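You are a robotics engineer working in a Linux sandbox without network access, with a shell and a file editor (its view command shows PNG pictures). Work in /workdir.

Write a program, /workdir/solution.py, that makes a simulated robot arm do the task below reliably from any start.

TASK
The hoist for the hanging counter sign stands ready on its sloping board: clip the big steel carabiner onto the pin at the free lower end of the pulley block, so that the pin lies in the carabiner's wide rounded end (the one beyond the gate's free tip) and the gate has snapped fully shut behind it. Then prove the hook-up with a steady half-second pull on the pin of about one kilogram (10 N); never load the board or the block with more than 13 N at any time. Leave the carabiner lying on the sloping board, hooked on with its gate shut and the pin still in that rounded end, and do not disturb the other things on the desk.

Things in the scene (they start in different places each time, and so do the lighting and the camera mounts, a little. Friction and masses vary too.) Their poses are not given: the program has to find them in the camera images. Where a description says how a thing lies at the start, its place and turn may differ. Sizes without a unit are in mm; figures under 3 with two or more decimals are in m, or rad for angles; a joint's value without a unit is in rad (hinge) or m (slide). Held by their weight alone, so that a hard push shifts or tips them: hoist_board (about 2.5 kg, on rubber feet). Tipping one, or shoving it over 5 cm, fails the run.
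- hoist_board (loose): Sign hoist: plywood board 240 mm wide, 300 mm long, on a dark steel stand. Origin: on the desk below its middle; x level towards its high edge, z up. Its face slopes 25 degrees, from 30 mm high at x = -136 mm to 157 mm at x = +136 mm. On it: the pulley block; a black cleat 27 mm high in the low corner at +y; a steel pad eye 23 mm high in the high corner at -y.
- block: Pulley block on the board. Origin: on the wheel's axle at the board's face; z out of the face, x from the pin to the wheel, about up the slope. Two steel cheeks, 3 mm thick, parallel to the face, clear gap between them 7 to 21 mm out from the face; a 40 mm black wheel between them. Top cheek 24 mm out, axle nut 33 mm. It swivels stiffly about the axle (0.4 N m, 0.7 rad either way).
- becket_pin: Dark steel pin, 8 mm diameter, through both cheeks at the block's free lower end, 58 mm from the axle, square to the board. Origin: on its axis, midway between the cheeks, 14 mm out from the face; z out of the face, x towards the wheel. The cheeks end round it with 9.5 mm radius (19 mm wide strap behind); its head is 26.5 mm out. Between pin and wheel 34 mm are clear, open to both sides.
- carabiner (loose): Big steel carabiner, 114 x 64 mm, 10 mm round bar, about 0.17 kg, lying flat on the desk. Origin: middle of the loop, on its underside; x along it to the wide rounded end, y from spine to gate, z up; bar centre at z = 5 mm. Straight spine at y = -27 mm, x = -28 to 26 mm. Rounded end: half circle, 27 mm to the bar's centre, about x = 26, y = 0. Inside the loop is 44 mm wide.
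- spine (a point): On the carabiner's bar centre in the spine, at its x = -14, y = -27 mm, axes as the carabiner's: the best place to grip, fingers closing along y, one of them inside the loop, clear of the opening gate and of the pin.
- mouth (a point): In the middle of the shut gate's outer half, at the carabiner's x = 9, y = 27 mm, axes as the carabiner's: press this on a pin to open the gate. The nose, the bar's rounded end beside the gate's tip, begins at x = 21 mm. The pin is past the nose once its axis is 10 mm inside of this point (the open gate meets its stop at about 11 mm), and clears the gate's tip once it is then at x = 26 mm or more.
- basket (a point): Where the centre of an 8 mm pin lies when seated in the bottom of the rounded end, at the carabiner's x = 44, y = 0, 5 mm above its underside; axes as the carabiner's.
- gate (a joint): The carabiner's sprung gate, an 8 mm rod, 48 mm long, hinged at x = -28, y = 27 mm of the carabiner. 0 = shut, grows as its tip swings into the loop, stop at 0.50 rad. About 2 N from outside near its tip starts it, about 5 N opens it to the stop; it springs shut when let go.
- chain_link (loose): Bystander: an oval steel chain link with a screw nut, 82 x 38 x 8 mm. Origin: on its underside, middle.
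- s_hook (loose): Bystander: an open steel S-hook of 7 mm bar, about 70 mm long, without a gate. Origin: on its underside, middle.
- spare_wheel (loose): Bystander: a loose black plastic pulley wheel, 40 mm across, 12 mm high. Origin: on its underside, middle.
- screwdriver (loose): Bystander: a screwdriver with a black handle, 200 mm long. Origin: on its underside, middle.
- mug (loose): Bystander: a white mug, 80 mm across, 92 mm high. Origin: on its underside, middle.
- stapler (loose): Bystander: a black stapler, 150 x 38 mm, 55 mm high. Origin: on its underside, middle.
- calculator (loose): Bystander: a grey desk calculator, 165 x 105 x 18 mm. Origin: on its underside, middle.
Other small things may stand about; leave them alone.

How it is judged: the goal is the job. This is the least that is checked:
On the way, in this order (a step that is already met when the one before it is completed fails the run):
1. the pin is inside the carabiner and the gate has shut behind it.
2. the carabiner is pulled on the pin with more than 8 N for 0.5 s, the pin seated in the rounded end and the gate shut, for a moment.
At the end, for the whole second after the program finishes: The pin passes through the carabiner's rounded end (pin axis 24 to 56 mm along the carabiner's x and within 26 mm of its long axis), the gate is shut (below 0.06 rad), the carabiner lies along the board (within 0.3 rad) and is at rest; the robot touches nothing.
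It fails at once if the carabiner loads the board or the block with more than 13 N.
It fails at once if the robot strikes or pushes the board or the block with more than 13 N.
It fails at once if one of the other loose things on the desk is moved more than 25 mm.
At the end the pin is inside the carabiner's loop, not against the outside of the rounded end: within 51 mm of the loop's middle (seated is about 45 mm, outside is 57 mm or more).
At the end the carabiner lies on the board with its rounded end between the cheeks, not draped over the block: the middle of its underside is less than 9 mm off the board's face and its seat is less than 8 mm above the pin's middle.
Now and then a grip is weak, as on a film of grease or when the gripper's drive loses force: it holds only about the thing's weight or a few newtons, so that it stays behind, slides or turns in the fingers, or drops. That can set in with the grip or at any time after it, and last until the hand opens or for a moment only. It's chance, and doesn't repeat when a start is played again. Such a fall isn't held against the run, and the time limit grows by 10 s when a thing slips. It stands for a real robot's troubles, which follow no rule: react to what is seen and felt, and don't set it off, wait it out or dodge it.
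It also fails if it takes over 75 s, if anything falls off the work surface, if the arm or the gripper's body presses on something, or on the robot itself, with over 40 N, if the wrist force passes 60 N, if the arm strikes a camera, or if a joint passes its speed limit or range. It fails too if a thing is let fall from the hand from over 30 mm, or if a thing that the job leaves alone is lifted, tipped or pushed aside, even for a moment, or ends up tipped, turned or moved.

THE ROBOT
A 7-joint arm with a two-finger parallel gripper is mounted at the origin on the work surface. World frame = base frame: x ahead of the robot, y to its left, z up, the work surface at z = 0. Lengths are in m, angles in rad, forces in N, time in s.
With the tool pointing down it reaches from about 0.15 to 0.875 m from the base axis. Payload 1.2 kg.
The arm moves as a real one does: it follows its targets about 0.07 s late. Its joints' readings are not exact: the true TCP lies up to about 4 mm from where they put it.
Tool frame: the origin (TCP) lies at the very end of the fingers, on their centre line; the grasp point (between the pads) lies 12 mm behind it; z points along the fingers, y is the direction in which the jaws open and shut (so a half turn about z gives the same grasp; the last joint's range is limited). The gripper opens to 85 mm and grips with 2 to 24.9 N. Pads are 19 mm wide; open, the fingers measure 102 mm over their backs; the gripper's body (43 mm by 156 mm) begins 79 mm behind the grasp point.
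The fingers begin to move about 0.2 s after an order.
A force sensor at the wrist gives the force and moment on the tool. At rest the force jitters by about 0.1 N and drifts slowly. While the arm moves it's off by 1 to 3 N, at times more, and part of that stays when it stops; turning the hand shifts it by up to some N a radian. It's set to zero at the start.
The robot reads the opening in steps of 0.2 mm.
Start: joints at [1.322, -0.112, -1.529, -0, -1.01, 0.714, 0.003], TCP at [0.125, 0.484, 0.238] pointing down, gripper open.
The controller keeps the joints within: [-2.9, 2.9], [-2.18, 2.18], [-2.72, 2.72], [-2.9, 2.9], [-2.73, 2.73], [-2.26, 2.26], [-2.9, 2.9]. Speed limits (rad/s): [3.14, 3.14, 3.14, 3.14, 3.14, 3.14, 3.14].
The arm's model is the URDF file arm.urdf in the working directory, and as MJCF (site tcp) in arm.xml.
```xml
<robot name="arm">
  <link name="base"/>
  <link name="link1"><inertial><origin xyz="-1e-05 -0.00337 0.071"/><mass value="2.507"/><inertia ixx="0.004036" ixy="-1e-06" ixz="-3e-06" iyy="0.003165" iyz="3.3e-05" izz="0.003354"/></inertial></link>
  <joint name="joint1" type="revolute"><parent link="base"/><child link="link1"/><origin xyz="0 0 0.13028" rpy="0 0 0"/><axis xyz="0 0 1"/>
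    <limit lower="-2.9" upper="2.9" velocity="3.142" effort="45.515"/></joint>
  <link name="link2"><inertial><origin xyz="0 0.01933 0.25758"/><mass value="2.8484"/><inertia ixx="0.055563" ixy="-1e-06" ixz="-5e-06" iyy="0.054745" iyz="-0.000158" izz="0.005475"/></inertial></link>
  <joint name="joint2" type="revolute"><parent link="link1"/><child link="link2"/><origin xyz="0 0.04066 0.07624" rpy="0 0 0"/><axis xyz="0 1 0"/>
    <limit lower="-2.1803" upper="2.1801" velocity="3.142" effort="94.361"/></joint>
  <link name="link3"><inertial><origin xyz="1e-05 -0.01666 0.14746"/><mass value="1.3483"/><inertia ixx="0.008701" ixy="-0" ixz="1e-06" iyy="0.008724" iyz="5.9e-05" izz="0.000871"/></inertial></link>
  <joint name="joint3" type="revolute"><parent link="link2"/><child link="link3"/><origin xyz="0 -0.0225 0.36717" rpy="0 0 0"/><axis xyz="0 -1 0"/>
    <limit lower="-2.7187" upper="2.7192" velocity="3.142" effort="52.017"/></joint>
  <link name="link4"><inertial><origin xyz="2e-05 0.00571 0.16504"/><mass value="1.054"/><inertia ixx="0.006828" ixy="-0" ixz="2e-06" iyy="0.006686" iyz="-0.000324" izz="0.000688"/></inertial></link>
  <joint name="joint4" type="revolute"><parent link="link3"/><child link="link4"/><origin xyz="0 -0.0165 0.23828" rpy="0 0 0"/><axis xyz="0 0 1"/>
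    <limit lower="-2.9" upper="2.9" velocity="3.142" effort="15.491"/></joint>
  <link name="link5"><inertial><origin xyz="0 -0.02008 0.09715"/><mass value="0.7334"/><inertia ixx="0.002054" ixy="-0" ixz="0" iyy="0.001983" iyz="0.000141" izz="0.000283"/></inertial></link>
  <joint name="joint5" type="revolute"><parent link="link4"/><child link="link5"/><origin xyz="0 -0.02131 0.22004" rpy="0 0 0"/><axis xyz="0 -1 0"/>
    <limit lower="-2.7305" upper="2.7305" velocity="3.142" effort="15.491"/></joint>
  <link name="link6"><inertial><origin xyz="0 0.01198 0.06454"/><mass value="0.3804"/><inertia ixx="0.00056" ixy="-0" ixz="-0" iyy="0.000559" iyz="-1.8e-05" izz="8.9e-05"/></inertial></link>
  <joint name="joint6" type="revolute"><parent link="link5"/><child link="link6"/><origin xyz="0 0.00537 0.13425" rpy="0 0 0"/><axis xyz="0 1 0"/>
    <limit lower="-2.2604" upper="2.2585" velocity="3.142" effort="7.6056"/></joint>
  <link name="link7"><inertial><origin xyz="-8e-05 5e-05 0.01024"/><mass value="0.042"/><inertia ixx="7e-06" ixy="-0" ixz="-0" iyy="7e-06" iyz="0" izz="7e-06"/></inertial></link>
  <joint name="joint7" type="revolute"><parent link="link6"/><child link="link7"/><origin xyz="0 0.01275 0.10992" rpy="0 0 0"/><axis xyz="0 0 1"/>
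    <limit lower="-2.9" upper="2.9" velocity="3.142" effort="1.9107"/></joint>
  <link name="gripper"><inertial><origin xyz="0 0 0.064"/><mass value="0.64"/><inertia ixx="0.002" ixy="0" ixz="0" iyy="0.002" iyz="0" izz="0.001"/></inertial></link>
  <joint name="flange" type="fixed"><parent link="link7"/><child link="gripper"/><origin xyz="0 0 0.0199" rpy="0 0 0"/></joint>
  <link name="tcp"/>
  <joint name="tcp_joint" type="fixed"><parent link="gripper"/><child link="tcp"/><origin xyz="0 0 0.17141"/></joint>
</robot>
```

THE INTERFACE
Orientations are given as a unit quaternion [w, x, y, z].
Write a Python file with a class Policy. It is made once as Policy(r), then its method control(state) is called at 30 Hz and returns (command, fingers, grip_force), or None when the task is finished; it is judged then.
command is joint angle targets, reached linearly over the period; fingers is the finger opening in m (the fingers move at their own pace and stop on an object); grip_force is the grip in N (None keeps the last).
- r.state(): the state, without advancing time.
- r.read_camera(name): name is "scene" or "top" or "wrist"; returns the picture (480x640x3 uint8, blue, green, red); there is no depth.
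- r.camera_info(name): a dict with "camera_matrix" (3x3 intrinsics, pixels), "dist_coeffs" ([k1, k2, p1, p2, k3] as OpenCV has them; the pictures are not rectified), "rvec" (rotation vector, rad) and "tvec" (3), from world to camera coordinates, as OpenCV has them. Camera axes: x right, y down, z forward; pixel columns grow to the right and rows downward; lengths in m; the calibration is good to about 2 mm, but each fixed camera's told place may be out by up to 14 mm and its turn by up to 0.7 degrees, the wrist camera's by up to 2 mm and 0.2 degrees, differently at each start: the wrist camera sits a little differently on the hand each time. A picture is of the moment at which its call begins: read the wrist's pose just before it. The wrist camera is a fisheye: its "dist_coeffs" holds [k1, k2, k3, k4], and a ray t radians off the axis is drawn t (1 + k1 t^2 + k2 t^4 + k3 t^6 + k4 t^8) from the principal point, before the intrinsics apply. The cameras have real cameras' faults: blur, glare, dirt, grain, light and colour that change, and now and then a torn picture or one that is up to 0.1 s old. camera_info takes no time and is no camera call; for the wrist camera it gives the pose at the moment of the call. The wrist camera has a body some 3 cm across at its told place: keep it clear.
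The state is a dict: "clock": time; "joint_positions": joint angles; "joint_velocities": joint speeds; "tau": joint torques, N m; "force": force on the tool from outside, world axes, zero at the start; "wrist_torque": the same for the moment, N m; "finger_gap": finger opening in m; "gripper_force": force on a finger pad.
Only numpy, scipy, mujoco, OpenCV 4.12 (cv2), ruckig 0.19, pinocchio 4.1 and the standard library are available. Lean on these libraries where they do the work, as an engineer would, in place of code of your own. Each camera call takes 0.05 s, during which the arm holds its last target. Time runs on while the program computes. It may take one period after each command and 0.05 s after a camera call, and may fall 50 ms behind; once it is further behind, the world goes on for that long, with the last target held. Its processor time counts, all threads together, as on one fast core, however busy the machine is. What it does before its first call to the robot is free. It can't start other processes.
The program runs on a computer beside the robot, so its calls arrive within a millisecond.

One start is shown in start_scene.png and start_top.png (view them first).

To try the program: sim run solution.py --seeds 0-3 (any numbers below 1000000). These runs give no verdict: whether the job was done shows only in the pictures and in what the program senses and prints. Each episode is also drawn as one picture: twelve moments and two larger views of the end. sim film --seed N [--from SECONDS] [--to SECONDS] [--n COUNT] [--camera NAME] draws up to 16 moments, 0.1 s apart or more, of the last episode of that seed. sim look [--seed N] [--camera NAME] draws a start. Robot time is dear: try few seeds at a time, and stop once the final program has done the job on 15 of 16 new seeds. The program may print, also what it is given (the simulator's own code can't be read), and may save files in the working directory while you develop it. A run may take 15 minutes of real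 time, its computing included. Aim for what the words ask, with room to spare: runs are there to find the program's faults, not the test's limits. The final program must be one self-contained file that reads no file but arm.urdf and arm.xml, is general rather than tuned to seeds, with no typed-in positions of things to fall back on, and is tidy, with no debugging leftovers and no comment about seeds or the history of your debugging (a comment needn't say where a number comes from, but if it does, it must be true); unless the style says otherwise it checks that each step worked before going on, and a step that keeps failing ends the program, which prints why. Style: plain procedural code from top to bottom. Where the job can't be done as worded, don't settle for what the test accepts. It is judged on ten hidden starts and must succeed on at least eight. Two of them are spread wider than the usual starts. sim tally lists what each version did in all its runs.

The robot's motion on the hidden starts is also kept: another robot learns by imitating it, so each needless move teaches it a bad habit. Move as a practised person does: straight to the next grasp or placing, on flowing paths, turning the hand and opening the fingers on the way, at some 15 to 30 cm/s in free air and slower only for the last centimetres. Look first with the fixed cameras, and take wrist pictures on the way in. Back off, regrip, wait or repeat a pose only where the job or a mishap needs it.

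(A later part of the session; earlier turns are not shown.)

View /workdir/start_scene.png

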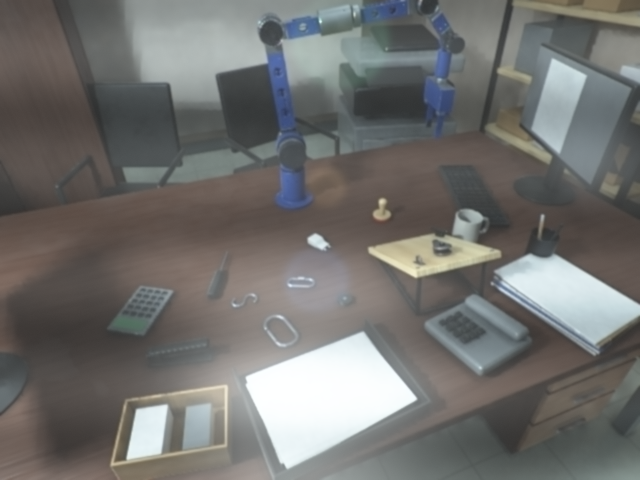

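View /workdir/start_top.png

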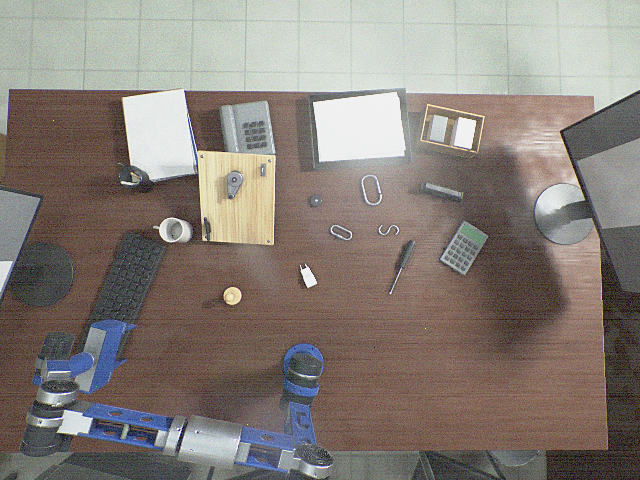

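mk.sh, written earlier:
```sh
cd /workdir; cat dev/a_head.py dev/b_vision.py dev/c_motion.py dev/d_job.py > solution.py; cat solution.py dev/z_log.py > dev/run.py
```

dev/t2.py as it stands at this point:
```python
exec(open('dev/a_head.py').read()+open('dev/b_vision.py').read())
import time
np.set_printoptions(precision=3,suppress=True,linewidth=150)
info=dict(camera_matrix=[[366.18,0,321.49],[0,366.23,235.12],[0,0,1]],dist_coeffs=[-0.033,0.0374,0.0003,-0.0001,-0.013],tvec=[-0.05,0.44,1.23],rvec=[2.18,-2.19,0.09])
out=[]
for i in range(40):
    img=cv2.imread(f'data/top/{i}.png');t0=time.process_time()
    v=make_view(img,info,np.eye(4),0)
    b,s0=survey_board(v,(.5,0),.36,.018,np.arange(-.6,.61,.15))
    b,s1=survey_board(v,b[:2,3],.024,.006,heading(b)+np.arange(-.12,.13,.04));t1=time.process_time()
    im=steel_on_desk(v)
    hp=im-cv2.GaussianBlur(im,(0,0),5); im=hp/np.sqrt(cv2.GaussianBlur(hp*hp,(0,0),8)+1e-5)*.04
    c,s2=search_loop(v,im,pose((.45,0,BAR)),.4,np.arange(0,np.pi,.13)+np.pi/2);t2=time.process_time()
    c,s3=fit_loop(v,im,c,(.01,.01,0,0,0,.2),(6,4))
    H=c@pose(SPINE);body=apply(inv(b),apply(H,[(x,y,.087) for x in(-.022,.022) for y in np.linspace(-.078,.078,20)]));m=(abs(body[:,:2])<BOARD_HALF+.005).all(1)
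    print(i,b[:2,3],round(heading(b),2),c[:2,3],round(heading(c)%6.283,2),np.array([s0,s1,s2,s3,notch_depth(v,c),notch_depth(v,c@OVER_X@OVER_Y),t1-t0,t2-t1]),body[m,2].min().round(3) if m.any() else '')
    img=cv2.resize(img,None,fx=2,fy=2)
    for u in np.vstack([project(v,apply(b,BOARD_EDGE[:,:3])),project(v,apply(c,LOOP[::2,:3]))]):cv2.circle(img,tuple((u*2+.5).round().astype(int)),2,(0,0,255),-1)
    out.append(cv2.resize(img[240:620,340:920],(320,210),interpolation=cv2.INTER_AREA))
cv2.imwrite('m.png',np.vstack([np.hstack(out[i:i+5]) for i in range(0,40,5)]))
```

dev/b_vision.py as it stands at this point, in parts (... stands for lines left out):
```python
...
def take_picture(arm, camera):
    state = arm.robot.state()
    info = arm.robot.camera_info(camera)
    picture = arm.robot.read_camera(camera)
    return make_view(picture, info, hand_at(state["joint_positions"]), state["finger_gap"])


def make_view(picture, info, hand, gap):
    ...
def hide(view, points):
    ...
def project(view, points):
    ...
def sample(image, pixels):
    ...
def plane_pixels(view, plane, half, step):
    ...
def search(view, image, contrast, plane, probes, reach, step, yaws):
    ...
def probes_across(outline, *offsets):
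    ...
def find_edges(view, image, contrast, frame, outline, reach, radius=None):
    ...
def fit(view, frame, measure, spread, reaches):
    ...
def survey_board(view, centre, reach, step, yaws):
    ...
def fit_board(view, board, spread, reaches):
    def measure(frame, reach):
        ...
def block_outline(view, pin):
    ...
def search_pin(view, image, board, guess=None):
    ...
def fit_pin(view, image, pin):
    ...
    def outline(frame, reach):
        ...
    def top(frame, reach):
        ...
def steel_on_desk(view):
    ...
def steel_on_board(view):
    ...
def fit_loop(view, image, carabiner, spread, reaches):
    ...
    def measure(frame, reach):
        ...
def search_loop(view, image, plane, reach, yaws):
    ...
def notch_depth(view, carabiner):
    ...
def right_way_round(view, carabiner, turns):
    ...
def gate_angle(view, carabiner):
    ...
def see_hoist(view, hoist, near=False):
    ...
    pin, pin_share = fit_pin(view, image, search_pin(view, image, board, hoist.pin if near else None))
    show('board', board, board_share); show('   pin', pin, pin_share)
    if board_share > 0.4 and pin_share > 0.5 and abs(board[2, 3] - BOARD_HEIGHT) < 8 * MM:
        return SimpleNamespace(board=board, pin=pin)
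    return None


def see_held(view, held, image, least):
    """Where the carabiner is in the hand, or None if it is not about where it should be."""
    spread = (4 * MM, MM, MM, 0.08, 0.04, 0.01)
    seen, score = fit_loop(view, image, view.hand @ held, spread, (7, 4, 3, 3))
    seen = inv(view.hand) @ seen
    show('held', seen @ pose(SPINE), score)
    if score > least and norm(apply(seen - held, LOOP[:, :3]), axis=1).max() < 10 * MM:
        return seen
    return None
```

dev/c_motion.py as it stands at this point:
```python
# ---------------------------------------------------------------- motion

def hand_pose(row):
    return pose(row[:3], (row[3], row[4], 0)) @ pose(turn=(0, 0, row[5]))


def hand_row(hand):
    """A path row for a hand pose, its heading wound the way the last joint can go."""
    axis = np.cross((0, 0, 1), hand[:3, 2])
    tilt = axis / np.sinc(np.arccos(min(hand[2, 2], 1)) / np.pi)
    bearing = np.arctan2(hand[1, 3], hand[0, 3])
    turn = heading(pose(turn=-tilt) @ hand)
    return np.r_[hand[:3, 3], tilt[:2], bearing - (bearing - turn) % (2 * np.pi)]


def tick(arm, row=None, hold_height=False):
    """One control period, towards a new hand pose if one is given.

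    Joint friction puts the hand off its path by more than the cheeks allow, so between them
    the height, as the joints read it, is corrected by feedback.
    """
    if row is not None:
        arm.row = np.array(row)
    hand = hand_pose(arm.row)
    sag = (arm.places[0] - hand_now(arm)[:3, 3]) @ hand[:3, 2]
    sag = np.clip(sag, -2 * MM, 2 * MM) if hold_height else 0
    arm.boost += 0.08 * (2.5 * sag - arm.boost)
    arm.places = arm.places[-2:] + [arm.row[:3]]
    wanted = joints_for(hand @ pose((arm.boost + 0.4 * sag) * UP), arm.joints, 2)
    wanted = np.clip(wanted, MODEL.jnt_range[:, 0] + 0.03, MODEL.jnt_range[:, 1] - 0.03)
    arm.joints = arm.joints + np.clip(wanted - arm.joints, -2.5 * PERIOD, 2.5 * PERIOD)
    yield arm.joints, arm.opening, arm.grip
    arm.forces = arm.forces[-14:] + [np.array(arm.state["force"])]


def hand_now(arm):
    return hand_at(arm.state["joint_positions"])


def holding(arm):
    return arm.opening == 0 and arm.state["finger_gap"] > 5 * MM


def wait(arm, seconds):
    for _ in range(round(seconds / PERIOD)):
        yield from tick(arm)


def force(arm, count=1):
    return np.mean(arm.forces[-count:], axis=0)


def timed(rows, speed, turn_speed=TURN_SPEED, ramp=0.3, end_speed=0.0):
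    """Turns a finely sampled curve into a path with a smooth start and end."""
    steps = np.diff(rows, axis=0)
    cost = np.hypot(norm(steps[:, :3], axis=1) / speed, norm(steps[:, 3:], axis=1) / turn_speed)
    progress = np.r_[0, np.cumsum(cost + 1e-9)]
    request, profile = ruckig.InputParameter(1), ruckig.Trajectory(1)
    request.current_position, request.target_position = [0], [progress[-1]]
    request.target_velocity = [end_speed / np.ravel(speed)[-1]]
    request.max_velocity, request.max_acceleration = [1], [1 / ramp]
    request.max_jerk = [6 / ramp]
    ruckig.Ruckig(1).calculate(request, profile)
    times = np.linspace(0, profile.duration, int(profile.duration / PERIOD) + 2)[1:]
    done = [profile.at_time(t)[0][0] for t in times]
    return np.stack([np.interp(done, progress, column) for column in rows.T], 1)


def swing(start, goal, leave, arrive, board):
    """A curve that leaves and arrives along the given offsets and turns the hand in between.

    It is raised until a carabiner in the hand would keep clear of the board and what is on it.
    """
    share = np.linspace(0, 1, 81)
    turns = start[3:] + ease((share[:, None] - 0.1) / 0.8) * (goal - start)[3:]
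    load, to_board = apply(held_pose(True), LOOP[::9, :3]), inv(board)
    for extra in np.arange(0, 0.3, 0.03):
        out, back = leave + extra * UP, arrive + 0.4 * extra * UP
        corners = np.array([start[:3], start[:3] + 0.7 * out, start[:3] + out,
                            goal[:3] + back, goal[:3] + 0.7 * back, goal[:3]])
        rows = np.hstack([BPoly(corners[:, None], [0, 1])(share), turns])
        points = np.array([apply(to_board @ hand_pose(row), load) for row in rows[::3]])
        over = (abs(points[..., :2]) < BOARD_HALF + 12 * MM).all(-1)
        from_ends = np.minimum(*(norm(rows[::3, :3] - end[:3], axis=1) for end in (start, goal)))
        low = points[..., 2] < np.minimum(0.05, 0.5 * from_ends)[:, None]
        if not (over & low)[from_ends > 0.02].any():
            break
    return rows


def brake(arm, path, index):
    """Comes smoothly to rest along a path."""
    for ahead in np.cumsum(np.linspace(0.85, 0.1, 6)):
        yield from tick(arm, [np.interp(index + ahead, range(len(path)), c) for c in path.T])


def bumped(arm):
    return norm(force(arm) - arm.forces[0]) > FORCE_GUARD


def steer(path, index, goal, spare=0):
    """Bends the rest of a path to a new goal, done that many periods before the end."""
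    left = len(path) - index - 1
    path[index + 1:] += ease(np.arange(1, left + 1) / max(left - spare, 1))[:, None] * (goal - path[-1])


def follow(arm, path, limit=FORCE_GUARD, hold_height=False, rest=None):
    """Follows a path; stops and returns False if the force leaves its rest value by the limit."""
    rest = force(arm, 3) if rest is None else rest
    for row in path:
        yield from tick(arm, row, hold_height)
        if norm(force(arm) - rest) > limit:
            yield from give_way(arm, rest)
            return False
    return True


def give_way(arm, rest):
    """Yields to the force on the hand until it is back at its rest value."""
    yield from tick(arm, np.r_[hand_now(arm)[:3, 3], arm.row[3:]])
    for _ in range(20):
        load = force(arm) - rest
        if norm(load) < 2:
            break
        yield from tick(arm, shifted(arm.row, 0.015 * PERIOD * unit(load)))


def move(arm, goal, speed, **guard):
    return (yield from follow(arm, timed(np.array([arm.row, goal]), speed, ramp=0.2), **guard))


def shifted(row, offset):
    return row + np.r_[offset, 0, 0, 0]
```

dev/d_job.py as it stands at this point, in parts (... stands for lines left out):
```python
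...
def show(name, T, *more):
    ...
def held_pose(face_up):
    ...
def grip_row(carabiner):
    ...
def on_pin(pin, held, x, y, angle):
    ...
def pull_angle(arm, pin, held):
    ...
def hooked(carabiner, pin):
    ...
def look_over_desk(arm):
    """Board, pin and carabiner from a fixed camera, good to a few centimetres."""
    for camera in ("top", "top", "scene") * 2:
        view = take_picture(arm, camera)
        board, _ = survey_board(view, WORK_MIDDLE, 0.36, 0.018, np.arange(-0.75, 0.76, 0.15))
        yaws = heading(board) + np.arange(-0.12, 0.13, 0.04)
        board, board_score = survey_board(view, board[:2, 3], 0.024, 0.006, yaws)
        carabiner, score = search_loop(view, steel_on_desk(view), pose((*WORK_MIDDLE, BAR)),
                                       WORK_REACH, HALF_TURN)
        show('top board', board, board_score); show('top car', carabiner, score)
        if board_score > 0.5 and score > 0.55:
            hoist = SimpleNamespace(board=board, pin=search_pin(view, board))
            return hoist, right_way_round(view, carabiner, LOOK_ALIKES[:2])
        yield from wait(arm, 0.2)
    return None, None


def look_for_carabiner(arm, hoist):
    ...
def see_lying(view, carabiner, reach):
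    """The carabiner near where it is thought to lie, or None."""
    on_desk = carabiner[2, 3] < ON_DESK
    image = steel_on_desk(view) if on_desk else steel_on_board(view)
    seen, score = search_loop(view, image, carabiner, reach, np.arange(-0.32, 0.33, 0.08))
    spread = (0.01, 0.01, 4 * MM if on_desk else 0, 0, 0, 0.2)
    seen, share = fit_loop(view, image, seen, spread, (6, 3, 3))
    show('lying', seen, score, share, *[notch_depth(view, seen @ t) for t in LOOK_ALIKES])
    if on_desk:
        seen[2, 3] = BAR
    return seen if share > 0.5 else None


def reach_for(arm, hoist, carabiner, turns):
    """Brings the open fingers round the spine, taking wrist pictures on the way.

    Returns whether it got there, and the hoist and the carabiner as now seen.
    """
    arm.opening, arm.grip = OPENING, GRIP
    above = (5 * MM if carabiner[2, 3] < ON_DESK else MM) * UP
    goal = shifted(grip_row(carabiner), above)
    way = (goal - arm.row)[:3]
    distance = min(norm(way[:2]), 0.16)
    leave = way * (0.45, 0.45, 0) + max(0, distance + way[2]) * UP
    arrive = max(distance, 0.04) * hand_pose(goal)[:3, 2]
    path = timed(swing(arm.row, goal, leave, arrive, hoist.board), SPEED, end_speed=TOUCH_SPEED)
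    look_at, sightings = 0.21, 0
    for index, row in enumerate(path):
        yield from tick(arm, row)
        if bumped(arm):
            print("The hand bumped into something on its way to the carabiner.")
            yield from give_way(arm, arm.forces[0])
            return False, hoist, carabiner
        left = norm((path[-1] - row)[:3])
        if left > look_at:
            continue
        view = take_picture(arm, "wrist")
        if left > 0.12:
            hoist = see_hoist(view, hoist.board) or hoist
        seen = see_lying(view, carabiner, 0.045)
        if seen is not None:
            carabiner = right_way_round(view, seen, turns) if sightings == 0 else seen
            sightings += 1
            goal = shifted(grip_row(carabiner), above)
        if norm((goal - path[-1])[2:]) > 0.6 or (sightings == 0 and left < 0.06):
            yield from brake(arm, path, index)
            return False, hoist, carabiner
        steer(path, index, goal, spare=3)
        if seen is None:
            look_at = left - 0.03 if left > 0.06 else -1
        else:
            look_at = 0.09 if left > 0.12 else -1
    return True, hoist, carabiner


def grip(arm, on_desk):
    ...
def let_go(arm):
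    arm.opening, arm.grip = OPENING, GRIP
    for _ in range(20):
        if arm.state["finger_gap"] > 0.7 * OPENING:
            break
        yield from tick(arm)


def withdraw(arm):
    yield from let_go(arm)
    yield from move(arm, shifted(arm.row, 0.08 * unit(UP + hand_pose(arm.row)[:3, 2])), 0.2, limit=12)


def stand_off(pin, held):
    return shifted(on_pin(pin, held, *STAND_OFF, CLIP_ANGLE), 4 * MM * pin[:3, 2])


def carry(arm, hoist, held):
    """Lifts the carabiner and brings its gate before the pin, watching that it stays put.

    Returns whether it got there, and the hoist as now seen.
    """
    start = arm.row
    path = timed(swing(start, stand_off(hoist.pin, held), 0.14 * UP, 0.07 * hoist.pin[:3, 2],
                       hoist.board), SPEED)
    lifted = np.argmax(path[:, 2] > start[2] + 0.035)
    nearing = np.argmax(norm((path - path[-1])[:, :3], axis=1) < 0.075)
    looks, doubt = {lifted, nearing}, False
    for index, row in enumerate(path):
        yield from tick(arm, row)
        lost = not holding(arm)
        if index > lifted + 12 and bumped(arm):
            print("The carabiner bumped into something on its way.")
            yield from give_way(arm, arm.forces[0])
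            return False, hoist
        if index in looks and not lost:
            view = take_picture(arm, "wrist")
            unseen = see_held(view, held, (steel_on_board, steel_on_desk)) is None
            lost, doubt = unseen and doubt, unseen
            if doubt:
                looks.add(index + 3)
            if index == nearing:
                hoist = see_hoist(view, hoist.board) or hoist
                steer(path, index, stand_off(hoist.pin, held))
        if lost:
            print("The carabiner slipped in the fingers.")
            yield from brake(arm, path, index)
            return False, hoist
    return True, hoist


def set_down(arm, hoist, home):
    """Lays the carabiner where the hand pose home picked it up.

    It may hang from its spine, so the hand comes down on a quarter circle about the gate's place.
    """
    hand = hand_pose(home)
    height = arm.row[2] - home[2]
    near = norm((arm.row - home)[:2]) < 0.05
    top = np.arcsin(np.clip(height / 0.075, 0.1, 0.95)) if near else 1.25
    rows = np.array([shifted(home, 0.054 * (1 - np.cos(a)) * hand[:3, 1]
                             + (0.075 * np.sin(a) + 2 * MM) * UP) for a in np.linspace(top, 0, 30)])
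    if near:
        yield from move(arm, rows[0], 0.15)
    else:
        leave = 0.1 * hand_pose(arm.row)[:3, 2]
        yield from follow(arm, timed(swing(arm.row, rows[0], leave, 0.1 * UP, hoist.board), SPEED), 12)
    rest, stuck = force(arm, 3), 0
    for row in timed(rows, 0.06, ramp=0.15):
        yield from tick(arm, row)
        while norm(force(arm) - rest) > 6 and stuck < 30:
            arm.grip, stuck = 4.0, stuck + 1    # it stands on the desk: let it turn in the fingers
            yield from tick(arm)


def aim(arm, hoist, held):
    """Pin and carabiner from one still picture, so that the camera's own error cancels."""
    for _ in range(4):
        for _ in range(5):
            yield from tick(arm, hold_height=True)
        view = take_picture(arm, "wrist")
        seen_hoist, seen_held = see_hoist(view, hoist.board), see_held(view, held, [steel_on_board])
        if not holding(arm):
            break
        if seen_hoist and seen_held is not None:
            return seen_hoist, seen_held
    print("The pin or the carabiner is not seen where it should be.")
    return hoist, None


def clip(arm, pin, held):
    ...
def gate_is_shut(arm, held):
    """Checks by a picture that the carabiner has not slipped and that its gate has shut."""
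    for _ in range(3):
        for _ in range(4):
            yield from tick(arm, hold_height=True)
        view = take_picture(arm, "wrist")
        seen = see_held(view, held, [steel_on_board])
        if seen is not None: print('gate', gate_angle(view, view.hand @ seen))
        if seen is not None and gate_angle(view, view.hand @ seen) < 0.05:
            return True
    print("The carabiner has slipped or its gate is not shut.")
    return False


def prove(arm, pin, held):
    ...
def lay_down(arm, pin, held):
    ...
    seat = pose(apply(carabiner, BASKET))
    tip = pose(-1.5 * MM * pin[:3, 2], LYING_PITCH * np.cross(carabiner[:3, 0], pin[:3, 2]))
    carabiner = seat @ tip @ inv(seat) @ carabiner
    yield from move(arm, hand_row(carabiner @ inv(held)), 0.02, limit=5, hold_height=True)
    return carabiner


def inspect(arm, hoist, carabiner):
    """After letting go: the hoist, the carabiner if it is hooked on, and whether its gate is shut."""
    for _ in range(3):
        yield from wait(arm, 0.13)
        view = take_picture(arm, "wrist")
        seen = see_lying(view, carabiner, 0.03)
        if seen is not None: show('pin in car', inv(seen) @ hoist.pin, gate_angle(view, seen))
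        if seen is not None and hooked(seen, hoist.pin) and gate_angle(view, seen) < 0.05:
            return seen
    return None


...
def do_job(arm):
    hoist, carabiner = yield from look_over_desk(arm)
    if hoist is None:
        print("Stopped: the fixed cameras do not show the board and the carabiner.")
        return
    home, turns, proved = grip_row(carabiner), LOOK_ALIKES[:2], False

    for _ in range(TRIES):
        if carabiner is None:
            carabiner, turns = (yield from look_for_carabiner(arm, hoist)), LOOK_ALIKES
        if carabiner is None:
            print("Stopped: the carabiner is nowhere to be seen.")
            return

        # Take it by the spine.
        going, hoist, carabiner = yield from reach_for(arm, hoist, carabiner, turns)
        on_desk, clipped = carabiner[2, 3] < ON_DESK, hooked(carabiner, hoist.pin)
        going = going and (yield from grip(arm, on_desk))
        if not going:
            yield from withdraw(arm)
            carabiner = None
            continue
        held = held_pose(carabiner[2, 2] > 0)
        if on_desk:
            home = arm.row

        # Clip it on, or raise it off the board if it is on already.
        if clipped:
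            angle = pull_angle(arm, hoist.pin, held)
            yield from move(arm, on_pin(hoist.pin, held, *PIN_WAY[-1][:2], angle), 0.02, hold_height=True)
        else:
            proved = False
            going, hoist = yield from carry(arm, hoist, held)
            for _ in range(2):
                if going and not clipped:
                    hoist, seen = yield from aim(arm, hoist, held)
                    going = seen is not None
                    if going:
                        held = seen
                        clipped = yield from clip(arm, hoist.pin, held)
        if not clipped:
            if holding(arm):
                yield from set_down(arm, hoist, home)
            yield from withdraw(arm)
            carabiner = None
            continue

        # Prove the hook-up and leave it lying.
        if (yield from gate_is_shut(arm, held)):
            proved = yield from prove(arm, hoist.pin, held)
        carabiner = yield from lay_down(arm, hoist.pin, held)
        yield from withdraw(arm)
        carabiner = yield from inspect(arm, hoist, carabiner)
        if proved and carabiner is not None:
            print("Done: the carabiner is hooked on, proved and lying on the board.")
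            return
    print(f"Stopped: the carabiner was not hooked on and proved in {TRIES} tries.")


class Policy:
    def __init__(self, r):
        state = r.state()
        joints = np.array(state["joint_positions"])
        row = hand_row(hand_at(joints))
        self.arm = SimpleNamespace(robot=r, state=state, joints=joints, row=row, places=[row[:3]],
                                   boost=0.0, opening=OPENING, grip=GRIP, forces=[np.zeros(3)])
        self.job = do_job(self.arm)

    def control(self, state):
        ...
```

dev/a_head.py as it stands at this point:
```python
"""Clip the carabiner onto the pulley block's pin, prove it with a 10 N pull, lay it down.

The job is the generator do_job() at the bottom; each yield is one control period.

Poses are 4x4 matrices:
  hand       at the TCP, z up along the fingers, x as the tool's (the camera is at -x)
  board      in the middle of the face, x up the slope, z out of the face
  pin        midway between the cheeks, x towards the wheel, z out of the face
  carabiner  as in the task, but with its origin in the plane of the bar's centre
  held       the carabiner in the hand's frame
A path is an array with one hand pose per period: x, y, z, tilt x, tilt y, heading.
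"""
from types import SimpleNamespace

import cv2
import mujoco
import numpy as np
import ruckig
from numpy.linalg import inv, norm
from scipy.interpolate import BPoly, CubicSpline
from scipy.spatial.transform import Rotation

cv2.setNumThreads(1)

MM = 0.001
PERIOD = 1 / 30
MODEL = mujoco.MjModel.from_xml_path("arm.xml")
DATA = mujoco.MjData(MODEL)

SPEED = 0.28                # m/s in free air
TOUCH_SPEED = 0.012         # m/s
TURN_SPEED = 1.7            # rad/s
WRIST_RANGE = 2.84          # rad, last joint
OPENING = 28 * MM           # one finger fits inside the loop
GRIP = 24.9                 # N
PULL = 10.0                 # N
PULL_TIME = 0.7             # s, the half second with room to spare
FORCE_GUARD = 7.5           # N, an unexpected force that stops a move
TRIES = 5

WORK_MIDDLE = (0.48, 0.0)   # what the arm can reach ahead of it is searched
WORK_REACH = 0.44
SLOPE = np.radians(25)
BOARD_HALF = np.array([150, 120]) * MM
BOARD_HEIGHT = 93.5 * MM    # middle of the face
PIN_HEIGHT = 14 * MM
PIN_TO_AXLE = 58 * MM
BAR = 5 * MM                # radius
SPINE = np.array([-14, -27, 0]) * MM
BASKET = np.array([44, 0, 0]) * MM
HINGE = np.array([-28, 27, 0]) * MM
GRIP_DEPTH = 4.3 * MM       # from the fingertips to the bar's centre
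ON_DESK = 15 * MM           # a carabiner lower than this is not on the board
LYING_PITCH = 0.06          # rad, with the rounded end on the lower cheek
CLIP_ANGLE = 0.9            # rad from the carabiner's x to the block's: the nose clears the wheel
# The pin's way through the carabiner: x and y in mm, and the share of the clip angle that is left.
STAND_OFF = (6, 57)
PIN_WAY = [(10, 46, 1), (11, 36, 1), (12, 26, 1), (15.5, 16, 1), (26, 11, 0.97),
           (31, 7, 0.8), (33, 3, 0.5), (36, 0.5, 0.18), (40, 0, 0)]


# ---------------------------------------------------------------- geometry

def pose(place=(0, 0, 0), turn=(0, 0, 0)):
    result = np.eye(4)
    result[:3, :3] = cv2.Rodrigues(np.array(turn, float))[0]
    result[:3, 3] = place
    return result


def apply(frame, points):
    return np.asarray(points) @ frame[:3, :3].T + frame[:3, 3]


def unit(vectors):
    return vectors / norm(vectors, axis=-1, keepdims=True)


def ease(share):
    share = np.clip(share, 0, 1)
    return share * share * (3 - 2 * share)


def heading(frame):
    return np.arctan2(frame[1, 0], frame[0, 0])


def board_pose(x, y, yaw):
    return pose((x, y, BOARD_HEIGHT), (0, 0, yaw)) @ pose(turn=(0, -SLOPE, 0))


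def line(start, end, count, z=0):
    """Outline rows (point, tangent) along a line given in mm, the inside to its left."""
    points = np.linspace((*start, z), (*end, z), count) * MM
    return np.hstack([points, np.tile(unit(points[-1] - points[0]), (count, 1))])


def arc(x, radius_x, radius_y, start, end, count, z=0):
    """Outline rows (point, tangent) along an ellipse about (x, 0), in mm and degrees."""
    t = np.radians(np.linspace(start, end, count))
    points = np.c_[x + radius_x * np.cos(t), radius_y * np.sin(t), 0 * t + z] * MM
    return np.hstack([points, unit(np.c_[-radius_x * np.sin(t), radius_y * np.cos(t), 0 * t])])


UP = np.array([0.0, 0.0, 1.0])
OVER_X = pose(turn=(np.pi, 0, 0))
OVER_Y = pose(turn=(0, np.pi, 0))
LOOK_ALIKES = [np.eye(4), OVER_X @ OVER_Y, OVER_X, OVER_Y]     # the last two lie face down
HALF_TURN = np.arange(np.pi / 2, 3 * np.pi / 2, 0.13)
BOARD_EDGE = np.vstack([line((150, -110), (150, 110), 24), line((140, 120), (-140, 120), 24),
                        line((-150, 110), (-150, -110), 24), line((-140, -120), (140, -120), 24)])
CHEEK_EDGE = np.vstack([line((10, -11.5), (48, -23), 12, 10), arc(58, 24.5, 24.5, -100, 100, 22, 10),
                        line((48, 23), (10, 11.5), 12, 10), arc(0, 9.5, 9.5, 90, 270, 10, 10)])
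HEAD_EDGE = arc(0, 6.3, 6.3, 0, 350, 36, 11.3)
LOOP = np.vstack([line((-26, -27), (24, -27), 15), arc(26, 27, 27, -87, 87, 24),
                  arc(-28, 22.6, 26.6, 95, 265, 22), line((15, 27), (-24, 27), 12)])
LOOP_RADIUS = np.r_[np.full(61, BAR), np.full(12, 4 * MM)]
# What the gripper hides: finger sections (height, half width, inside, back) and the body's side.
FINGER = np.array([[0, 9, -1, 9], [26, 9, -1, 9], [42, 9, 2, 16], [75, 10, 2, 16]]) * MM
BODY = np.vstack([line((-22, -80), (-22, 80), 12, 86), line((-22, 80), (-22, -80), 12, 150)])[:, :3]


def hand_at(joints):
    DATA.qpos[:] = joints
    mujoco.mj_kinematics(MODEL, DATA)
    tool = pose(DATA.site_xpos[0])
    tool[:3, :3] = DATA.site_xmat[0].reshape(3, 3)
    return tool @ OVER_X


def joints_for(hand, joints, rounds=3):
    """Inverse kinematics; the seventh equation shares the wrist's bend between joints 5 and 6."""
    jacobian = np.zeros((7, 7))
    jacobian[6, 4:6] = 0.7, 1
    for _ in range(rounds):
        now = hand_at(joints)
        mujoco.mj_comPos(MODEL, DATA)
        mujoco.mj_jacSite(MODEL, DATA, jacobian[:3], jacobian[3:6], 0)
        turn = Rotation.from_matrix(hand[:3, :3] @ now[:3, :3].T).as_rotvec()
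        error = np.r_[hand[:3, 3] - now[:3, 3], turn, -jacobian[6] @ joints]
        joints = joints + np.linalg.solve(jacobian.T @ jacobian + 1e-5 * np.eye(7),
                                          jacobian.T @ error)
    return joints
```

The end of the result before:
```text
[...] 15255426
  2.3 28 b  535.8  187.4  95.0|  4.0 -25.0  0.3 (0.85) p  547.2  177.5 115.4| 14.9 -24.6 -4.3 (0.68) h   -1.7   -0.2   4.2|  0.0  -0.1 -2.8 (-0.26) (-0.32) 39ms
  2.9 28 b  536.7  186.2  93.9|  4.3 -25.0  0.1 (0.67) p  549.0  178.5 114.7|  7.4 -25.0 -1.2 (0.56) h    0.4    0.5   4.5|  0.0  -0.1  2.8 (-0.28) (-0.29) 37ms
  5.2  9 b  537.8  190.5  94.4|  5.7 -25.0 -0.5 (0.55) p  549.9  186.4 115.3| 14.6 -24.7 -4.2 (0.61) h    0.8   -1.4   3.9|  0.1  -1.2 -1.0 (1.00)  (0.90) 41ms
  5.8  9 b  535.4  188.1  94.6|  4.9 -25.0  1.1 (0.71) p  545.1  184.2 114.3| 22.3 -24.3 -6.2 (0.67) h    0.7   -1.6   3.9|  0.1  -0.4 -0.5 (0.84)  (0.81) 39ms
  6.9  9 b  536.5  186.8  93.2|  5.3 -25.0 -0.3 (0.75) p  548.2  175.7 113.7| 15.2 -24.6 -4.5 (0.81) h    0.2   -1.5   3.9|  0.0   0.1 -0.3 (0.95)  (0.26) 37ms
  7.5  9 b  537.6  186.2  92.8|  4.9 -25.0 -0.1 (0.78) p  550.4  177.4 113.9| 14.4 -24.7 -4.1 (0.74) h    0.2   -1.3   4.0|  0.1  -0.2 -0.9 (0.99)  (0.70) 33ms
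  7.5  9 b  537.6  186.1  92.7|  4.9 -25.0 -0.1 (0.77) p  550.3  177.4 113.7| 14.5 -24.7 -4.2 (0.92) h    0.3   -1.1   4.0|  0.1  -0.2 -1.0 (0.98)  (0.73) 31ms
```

```bash
cd /workdir; python3 - <<'E'
exec(open('dev/ed.py').read())
sub('dev/b_vision.py',
('''    picture = arm.robot.read_camera(camera)
''','''    picture = arm.robot.read_camera(camera)
    arm.picture_time = state["clock"]
'''),
("def see_held",None,'''def see_held(view, held, images, least):
    """Where the carabiner is in the hand, or None if it is not about where it should be."""
    spread = (4 * MM, MM, MM, 0.08, 0.04, 0.01)
    for image in images:
        seen, score = fit_loop(view, image(view), view.hand @ held, spread, (7, 4, 3, 3))
        seen = inv(view.hand) @ seen
        show('held', seen @ pose(SPINE), score)
        if score > least and norm(apply(seen - held, LOOP[:, :3]), axis=1).max() < 10 * MM:
            return seen
    return None


'''))
sub('dev/c_motion.py',
("def bumped","def steer",'''def bumped(arm):
    """A sudden force in free air. The arm's jolt at a camera call reads as some newtons too."""
    jolt = 4.0 if arm.state["clock"] - arm.picture_time < 0.3 else 0.0
    return norm(force(arm) - usual_force(arm)) > FORCE_GUARD + jolt


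def usual_force(arm):
    return np.median(arm.forces, axis=0)


def flight(rows, end_speed=0.0):
    """A path through free air, slower for the first and last centimetres."""
    from_ends = np.minimum(*(norm(rows[1:, :3] - end[:3], axis=1) for end in rows[[0, -1]]))
    return timed(rows, np.minimum(SPEED, 0.07 + 2 * from_ends), ramp=0.2, end_speed=end_speed)


'''))
sub('dev/d_job.py',
("search_pin(view, board)","search_pin(view, steel_on_board(view), board)"),
("timed(swing(arm.row, goal, leave, arrive, hoist.board), SPEED, end_speed=TOUCH_SPEED)","flight(swing(arm.row, goal, leave, arrive, hoist.board), TOUCH_SPEED)"),
("arm.forces[0])","usual_force(arm))"),
("see_hoist(view, hoist.board) or hoist\n        seen","see_hoist(view, hoist) or hoist\n        seen"),
("seen, share = fit_loop(view, image, seen, spread, (6, 3, 3))","seen, share = fit_loop(view, image, seen, spread, (6, 3, 3))"),
("return seen if share > 0.5 else None","return seen if max(score, share) > 0.4 else None"),
("def withdraw","def stand_off",'''def withdraw(arm):
    """Lets go and rises, a little forwards, so that the wrist camera sees the whole carabiner."""
    yield from let_go(arm)
    away = hand_pose(arm.row)[:3, :3] @ (0.03, 0, 0.08)
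    yield from follow(arm, flight(np.linspace(arm.row, shifted(arm.row, away), 20)), 10)


'''),
('''timed(swing(start, stand_off(hoist.pin, held), 0.14 * UP, 0.07 * hoist.pin[:3, 2],
                       hoist.board), SPEED)''','''flight(swing(start, stand_off(hoist.pin, held), 0.14 * UP, 0.08 * hoist.pin[:3, 2],
                        hoist.board))'''),
("start[2] + 0.035","start[2] + 0.03"),("axis=1) < 0.075","axis=1) < 0.07"),
("(steel_on_board, steel_on_desk))","(steel_on_board, steel_on_desk), 0.25)"),
("see_hoist(view, hoist.board) or hoist","see_hoist(view, hoist) or hoist"),
("timed(swing(arm.row, rows[0], leave, 0.1 * UP, hoist.board), SPEED)","flight(swing(arm.row, rows[0], leave, 0.1 * UP, hoist.board))"),
("    for _ in range(4):\n        for _ in range(5):","    for attempt in range(4):\n        for _ in range(5):"),
("        seen_hoist, seen_held = see_hoist(view, hoist.board), see_held(view, held, [steel_on_board])\n","        seen_hoist = see_hoist(view, hoist, near=attempt < 2)\n        seen_held = see_held(view, held, [steel_on_board], 0.35)\n"),
("see_held(view, held, [steel_on_board])","see_held(view, held, [steel_on_board], 0.25)"),
("def prove","def inspect",'''def prove(arm, held):
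    """Pulls on the pin under force control and eases off; returns whether the pull was held."""
    start, rest = arm.row, force(arm, 6)
    down = -(hand_pose(start) @ held)[:3, 0]
    steady = 0.0
    for _ in range(round(5 / PERIOD)):
        load = force(arm, 2) - rest
        pull = -load @ down
        steady = steady + PERIOD if pull > PULL - (1.3 if steady else 0.7) else 0.0
        travel = (hand_now(arm)[:3, 3] - start[:3]) @ down
        if steady > PULL_TIME or travel > 14 * MM or norm(load) > 12:
            break
        speed = min(5 * MM * (PULL - pull), 15 * MM)
        yield from tick(arm, shifted(arm.row, PERIOD * speed * down), hold_height=pull < 1)
    print('pull', round(steady, 2), round(travel * 1000, 1), (hand_pose(start)[:3, :3].T @ load).round(1))
    if steady <= PULL_TIME:
        print("The carabiner did not hold the pull.")
    for _ in range(40):
        if (rest - force(arm)) @ down < 3:
            break
        yield from tick(arm, shifted(arm.row, -PERIOD * 30 * MM * down))
    return steady > PULL_TIME


def lay_down(arm, pin, held):
    """Lowers the rounded end onto the lower cheek and the narrow end onto the board."""
    carabiner = hand_pose(np.r_[hand_now(arm)[:3, 3], arm.row[3:]]) @ held
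    seat = pose(apply(carabiner, BASKET))
    drop = (inv(pin) @ seat)[2, 3] + 1.5 * MM
    tip = pose(-drop * pin[:3, 2], LYING_PITCH * np.cross(carabiner[:3, 0], pin[:3, 2]))
    carabiner = seat @ tip @ inv(seat) @ carabiner
    yield from move(arm, hand_row(carabiner @ inv(held)), 0.02, limit=6, hold_height=True)
    return carabiner


'''),
("prove(arm, hoist.pin, held)","prove(arm, held)"),
("boost=0.0, ","boost=0.0, picture_time=0.0, "))
sub('dev/a_head.py',("PULL_TIME = 0.7 ","PULL_TIME = 0.6 "))
E
sh dev/mk.sh; time sim run dev/run.py --seeds 18,23,28,29
```

```text
seed 18: ran (31.69 s, 0.54 s of it while the program computed)
  peaks (forces smoothed over 0.04 s; joint_speed as a share of its limit): {'wrist_N': 9.76, 'joint_speed': 0.31}
  printed:
    [0.00] data/r17340564.pkl
    [0.00] top board [498.  150.   93.5] [ -6.3 -25.    0. ] [0.9]
    [0.00] top car [ 609. -210.    5.] [179.4   0.    0. ] [0.9]
    [3.35] board [498.4 143.7  99.3] [ -7.4 -25.    0.4] [0.67]
    [3.35]    pin [506.2 142.6 118.3] [-11.5 -24.9   2.2] [0.71]
    [3.35] lying [ 606.  -217.8    5.4] [177.1   0.   -0. ] [ 0.92  0.98  0.39  0.01  0.01 -0.02]
    [3.97] lying [ 607.5 -215.6    6.8] [176.5  -0.   -0. ] [ 0.76  0.88  0.5   0.03  0.02 -0.02]
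    [6.35] held [ 0.4 -0.9  4.1] [ 0.   0.1 -0.2] [0.72]
    [8.47] held [ 0.8 -0.3  4. ] [ -0.3   1.9 -10.6] [0.99]
    [8.47] held [-0.8 -0.7  3.9] [-0.   0.  -7.9] [-0.01]
    [8.47] board [494.7 144.3  94.5] [ -7.1 -25.   -0.1] [0.86]
    [8.47]    pin [504.9 146.1 114.6] [-10.8 -25.    1.5] [1.]
    [8.62] held [ 1.5 -0.4  4. ] [ -0.3   1.3 -10.7] [0.69]
    [8.62] held [-2.4 -0.5  4. ] [-0.1  0.7 -9.2] [-0.02]
    [8.62] The carabiner slipped in the fingers.
    [15.57] wrist [ 606. -216.    5.] [171.9   0.    0. ] [0.77]
    [15.57] wrist [518.4 226.  108.3] [117.5  14.9 -20.3] [0.36]
    [15.89] lying [ 607.7 -214.1    7.7] [175.9  -0.    0. ] [ 0.79  0.83  0.54  0.01 -0.01 -0.  ]
    [18.61] held [ 0.8 -1.   4. ] [ 0.1 -0.4 -0.8] [0.69]
    [20.73] held [ 0.7 -0.1  4.2] [-0.1  0.4  0.9] [0.89]
    [20.73] board [494.3 144.4  94.4] [ -6.9 -25.   -0. ] [0.83]
    [20.73]    pin [504.9 145.8 114.7] [-10.9 -24.9   1.6] [0.86]
    [21.74] board [495.2 143.4  94.7] [ -7.3 -25.    0.2] [0.89]
    [21.74]    pin [505.2 145.8 114.6] [-11.1 -24.9   1.8] [0.71]
    [21.74] held [0.6 0.1 4.3] [ 0.  -0.2 -0.5] [0.75]
    [25.46] held [0.7 0.4 4.4] [ 0.   0.1 -1.3] [0.78]
    [25.46] gate 1.3877787807814457e-17
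    [27.41] pull 0.63 4.9 [ 9.9 -0.3 -1.7]
    [30.34] lying [468.2 152.3  92.6] [-12.  -28.3   2.2] [ 0.62  0.85  0.54  0.03 -0.01  0.03]
    [30.34] pin in car [43.5  1.4  1.5] [ 0.7  3.4 -0. ] [0.]
    [30.34] Done: the carabiner is hooked on, proved and lying on the board.
seed 23: ran (23.64 s, 0.26 s of it while the program computed)
  peaks (forces smoothed over 0.04 s; joint_speed as a share of its limit): {'wrist_N': 10.61, 'joint_speed': 0.35}
  printed:
    [0.00] data/r17340563.pkl
    [0.00] top board [540.  168.   93.5] [  8.6 -25.    0. ] [0.98]
    [0.00] top car [459. -30.   5.] [-158.3    0.     0. ] [0.92]
    [2.51] board [534.2 176.1  96.9] [  7.9 -25.    0.3] [0.94]
    [2.51]    pin [542.6 195.2 117.5] [-11.4 -23.7   8.3] [0.93]
    [2.51] lying [457.6 -22.8   4.9] [-157.8   -0.    -0. ] [0.79 0.97 0.43 0.   0.   0.  ]
    [3.09] lying [457.9 -19.3   7. ] [-157.2   -0.    -0. ] [ 0.79  1.    0.63  0.01  0.   -0.  ]
    [5.47] held [0.5 0.6 4.4] [ 0.  -0.1 -1.3] [1.]
    [6.99] held [ 0.8 -0.2  4.3] [-0.   0.3  1.9] [0.61]
    [6.99] board [533.8 177.2  96.3] [  8.7 -25.   -0.3] [0.97]
    [6.99]    pin [542.4 194.1 116.8] [-11.1 -23.8   7.9] [0.82]
    [7.97] board [534.7 175.8  95.4] [  8.5 -25.    0.1] [0.93]
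    [7.97]    pin [543.3 194.9 116.2] [-10.8 -23.7   8.1] [0.96]
    [7.97] held [1.  0.5 4.4] [-0.1  0.9 -0.5] [1.]
    [11.72] held [ 0.2 -0.   4.3] [-0.1  1.2 -0. ] [0.99]
    [11.72] gate 0.060000000000000026
    [11.91] held [ 0.3 -0.   4.3] [-0.   0.8  0.5] [0.98]
    [11.91] gate 0.060000000000000026
    [12.09] held [ 0.4 -0.   4.4] [0.  0.7 0.9] [0.99]
    [12.09] gate 0.060000000000000026
    [12.09] The carabiner has slipped or its gate is not shut.
    [14.44] lying [506.5 201.2  94.8] [-10.2 -27.3   7.8] [0.78 0.94 0.55 0.   0.   0.  ]
    [14.44] pin in car [43.   0.6  1.8] [-1.1  3.4 -0. ] [0.]
    [14.53] lying [506.5 201.2  94.8] [-10.4 -27.3   7.9] [ 0.75  0.94  0.54 -0.    0.01  0.  ]
    [16.98] held [-1.2 -1.1  4. ] [ 0.1 -0.2 -1.9] [0.98]
    [16.98] gate 0.04000000000000002
    [19.19] pull 0.63 4.9 [ 9.9 -0.1 -1.5]
    [22.29] lying [506.5 201.6  95.2] [-13.1 -26.9   9.1] [ 0.71  0.95  0.54  0.    0.   -0.  ]
    [22.29] pin in car [42.8  2.   1.5] [ 1.5  3.4 -0. ] [0.02]
    [22.29] Done: the carabiner is hooked on, proved and lying on the board.
seed 28: ran (29.71 s, 0.53 s of it while the program computed)
  peaks (forces smoothed over 0.04 s; joint_speed as a share of its limit): {'wrist_N': 9.83, 'joint_speed': 0.39}
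  printed:
    [0.00] data/r17340548.pkl
    [0.00] top board [498.  126.   93.5] [ -6.9 -25.    0. ] [0.98]
    [0.00] top car [ 453. -144.    5.] [-173.2    0.     0. ] [0.88]
    [2.87] board [504.5 116.2  93.6] [ -8.6 -25.    0.7] [0.9]
    [2.87]    pin [513.1 100.1 113.9] [  5.9 -24.5  -5.4] [0.81]
    [2.87] lying [ 456.4 -157.5    3.4] [-176.4    0.    -0. ] [0.89 1.   0.45 0.03 0.   0.01]
    [3.48] lying [ 456.4 -155.7    3.7] [-176.1    0.    -0. ] [ 0.7   0.94  0.52 -0.01 -0.01  0.  ]
    [5.87] held [ 0.5 -1.   4. ] [ 0.2 -1.8 -4. ] [0.88]
    [7.32] held [-1.6 -0.9  4. ] [ 0.1 -0.8 -0.2] [0.03]
    [7.32] held [-1.5 -0.6  4.1] [ 0.  -0.5 -0.4] [-0.18]
    [7.32] board [497.1 122.4  92.3] [ -4.8 -25.   -0.4] [0.8]
    [7.32]    pin [506.  106.2 112.6] [ 12.2 -24.   -7.5] [0.86]
    [7.47] held [-1.5 -1.1  3.9] [ 0.1 -0.6 -0.9] [0.14]
    [7.47] held [-1.5 -0.8  4.1] [ 0.1 -0.3 -0. ] [-0.11]
    [7.47] The carabiner slipped in the fingers.
    [13.92] wrist [ 456. -156.    5.] [-173.2    0.     0. ] [0.73]
    [13.92] wrist [461.5 218.8  79. ] [134.5  19.8 -15.7] [0.14]
    [14.24] lying [ 456.4 -154.1    4.7] [-176.1    0.     0. ] [ 0.76  0.89  0.63  0.01  0.   -0.  ]
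    [16.96] held [ 0.1 -1.2  3.9] [ 0.  -0.6 -3.1] [0.86]
    [18.44] held [-0.4 -1.3  3.9] [ 0.  -0.4 -2.4] [0.61]
    [18.44] board [501.8 116.5  93.2] [ -7.8 -25.    0.1] [0.75]
    [18.44]    pin [510.6  99.6 113.8] [  7.4 -24.3  -6.3] [0.7]
    [19.66] board [503.4 114.5  92.2] [ -8.1 -25.    0.1] [0.81]
    [19.66]    pin [512.7  97.7 113.1] [  6.7 -24.3  -6.1] [0.9]
    [19.66] held [-0.1 -1.5  3.9] [ 0.1 -0.5 -2.3] [0.87]
    [23.18] held [-0.2 -1.1  4. ] [ 0.1 -0.8 -3.9] [0.7]
    [23.18] gate 1.3877787807814457e-17
    [25.32] pull 0.63 4.9 [ 9.9  0.1 -1.8]
    [28.36] lying [474.2  97.2  90.7] [ -0.9 -28.3  -2.9] [ 0.6   0.83  0.28 -0.   -0.02 -0.02]
    [28.36] pin in car [44.5  1.   1.5] [7.1 3.4 0.4] [0.02]
    [28.36] Done: the carabiner is hooked on, proved and lying on the board.
seed 29: ran (18.88 s, 0.32 s of it while the program computed)
  peaks (forces smoothed over 0.04 s; joint_speed as a share of its limit): {'wrist_N': 9.88, 'joint_speed': 0.33}
  printed:
    [0.00] data/r17340556.pkl
    [0.00] top board [510.  192.   93.5] [ -6.3 -25.    0. ] [0.99]
    [0.00] top car [ 423. -249.    5.] [-135.9    0.     0. ] [0.84]
    [3.07] board [513.5 189.5  94.8] [ -6.2 -25.   -0. ] [0.76]
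    [3.07]    pin [524.1 179.3 115.6] [ 10.5 -24.1  -7. ] [0.9]
    [3.07] lying [ 421.8 -249.2    4.6] [-132.7   -0.    -0. ] [0.68 1.   0.47 0.02 0.15 0.01]
    [3.65] lying [ 421.9 -246.9    6.3] [-134.1   -0.     0. ] [0.67 0.99 0.81 0.02 0.01 0.01]
    [6.03] held [ 0.7 -0.2  4.2] [ 0.1 -1.  -2.1] [0.84]
    [7.72] held [ 0.3 -0.4  4.2] [ 0.  -0.  -0.1] [0.92]
    [7.72] board [513.5 195.8  94.7] [ -6.  -25.   -0.1] [0.83]
    [7.72]    pin [523.1 181.  115.3] [ 10.7 -24.   -7. ] [0.98]
    [8.77] board [515.  196.8  94.1] [ -5.9 -25.   -0. ] [0.83]
    [8.77]    pin [525.  180.5 115. ] [ 10.5 -24.1  -6.9] [0.89]
    [8.77] held [ 0.8 -0.   4.2] [-0.  -0.1 -1.5] [0.97]
    [12.52] held [ 0.2 -0.6  4.2] [0.  0.1 0.1] [0.98]
    [12.52] gate 1.3877787807814457e-17
    [14.50] pull 0.63 4.3 [ 9.7  0.4 -2.3]
    [17.53] lying [487.7 171.8  93.6] [ 10.5 -27.5  -6.9] [ 0.77  0.88  0.57  0.01 -0.    0.02]
    [17.53] pin in car [43.7  1.6  1.5] [ 0.4  3.4 -0. ] [0.]
    [17.53] Done: the carabiner is hooked on, proved and lying on the board.
seed 18 drawn, picture: /workdir/pics/film_20_18.png
seed 23 drawn, picture: /workdir/pics/film_20_23.png
seed 28 drawn, picture: /workdir/pics/film_20_28.png
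seed 29 drawn, picture: /workdir/pics/film_20_29.png
4 run

real	1m23.627s
user	0m0.035s
sys	0m0.009s
```

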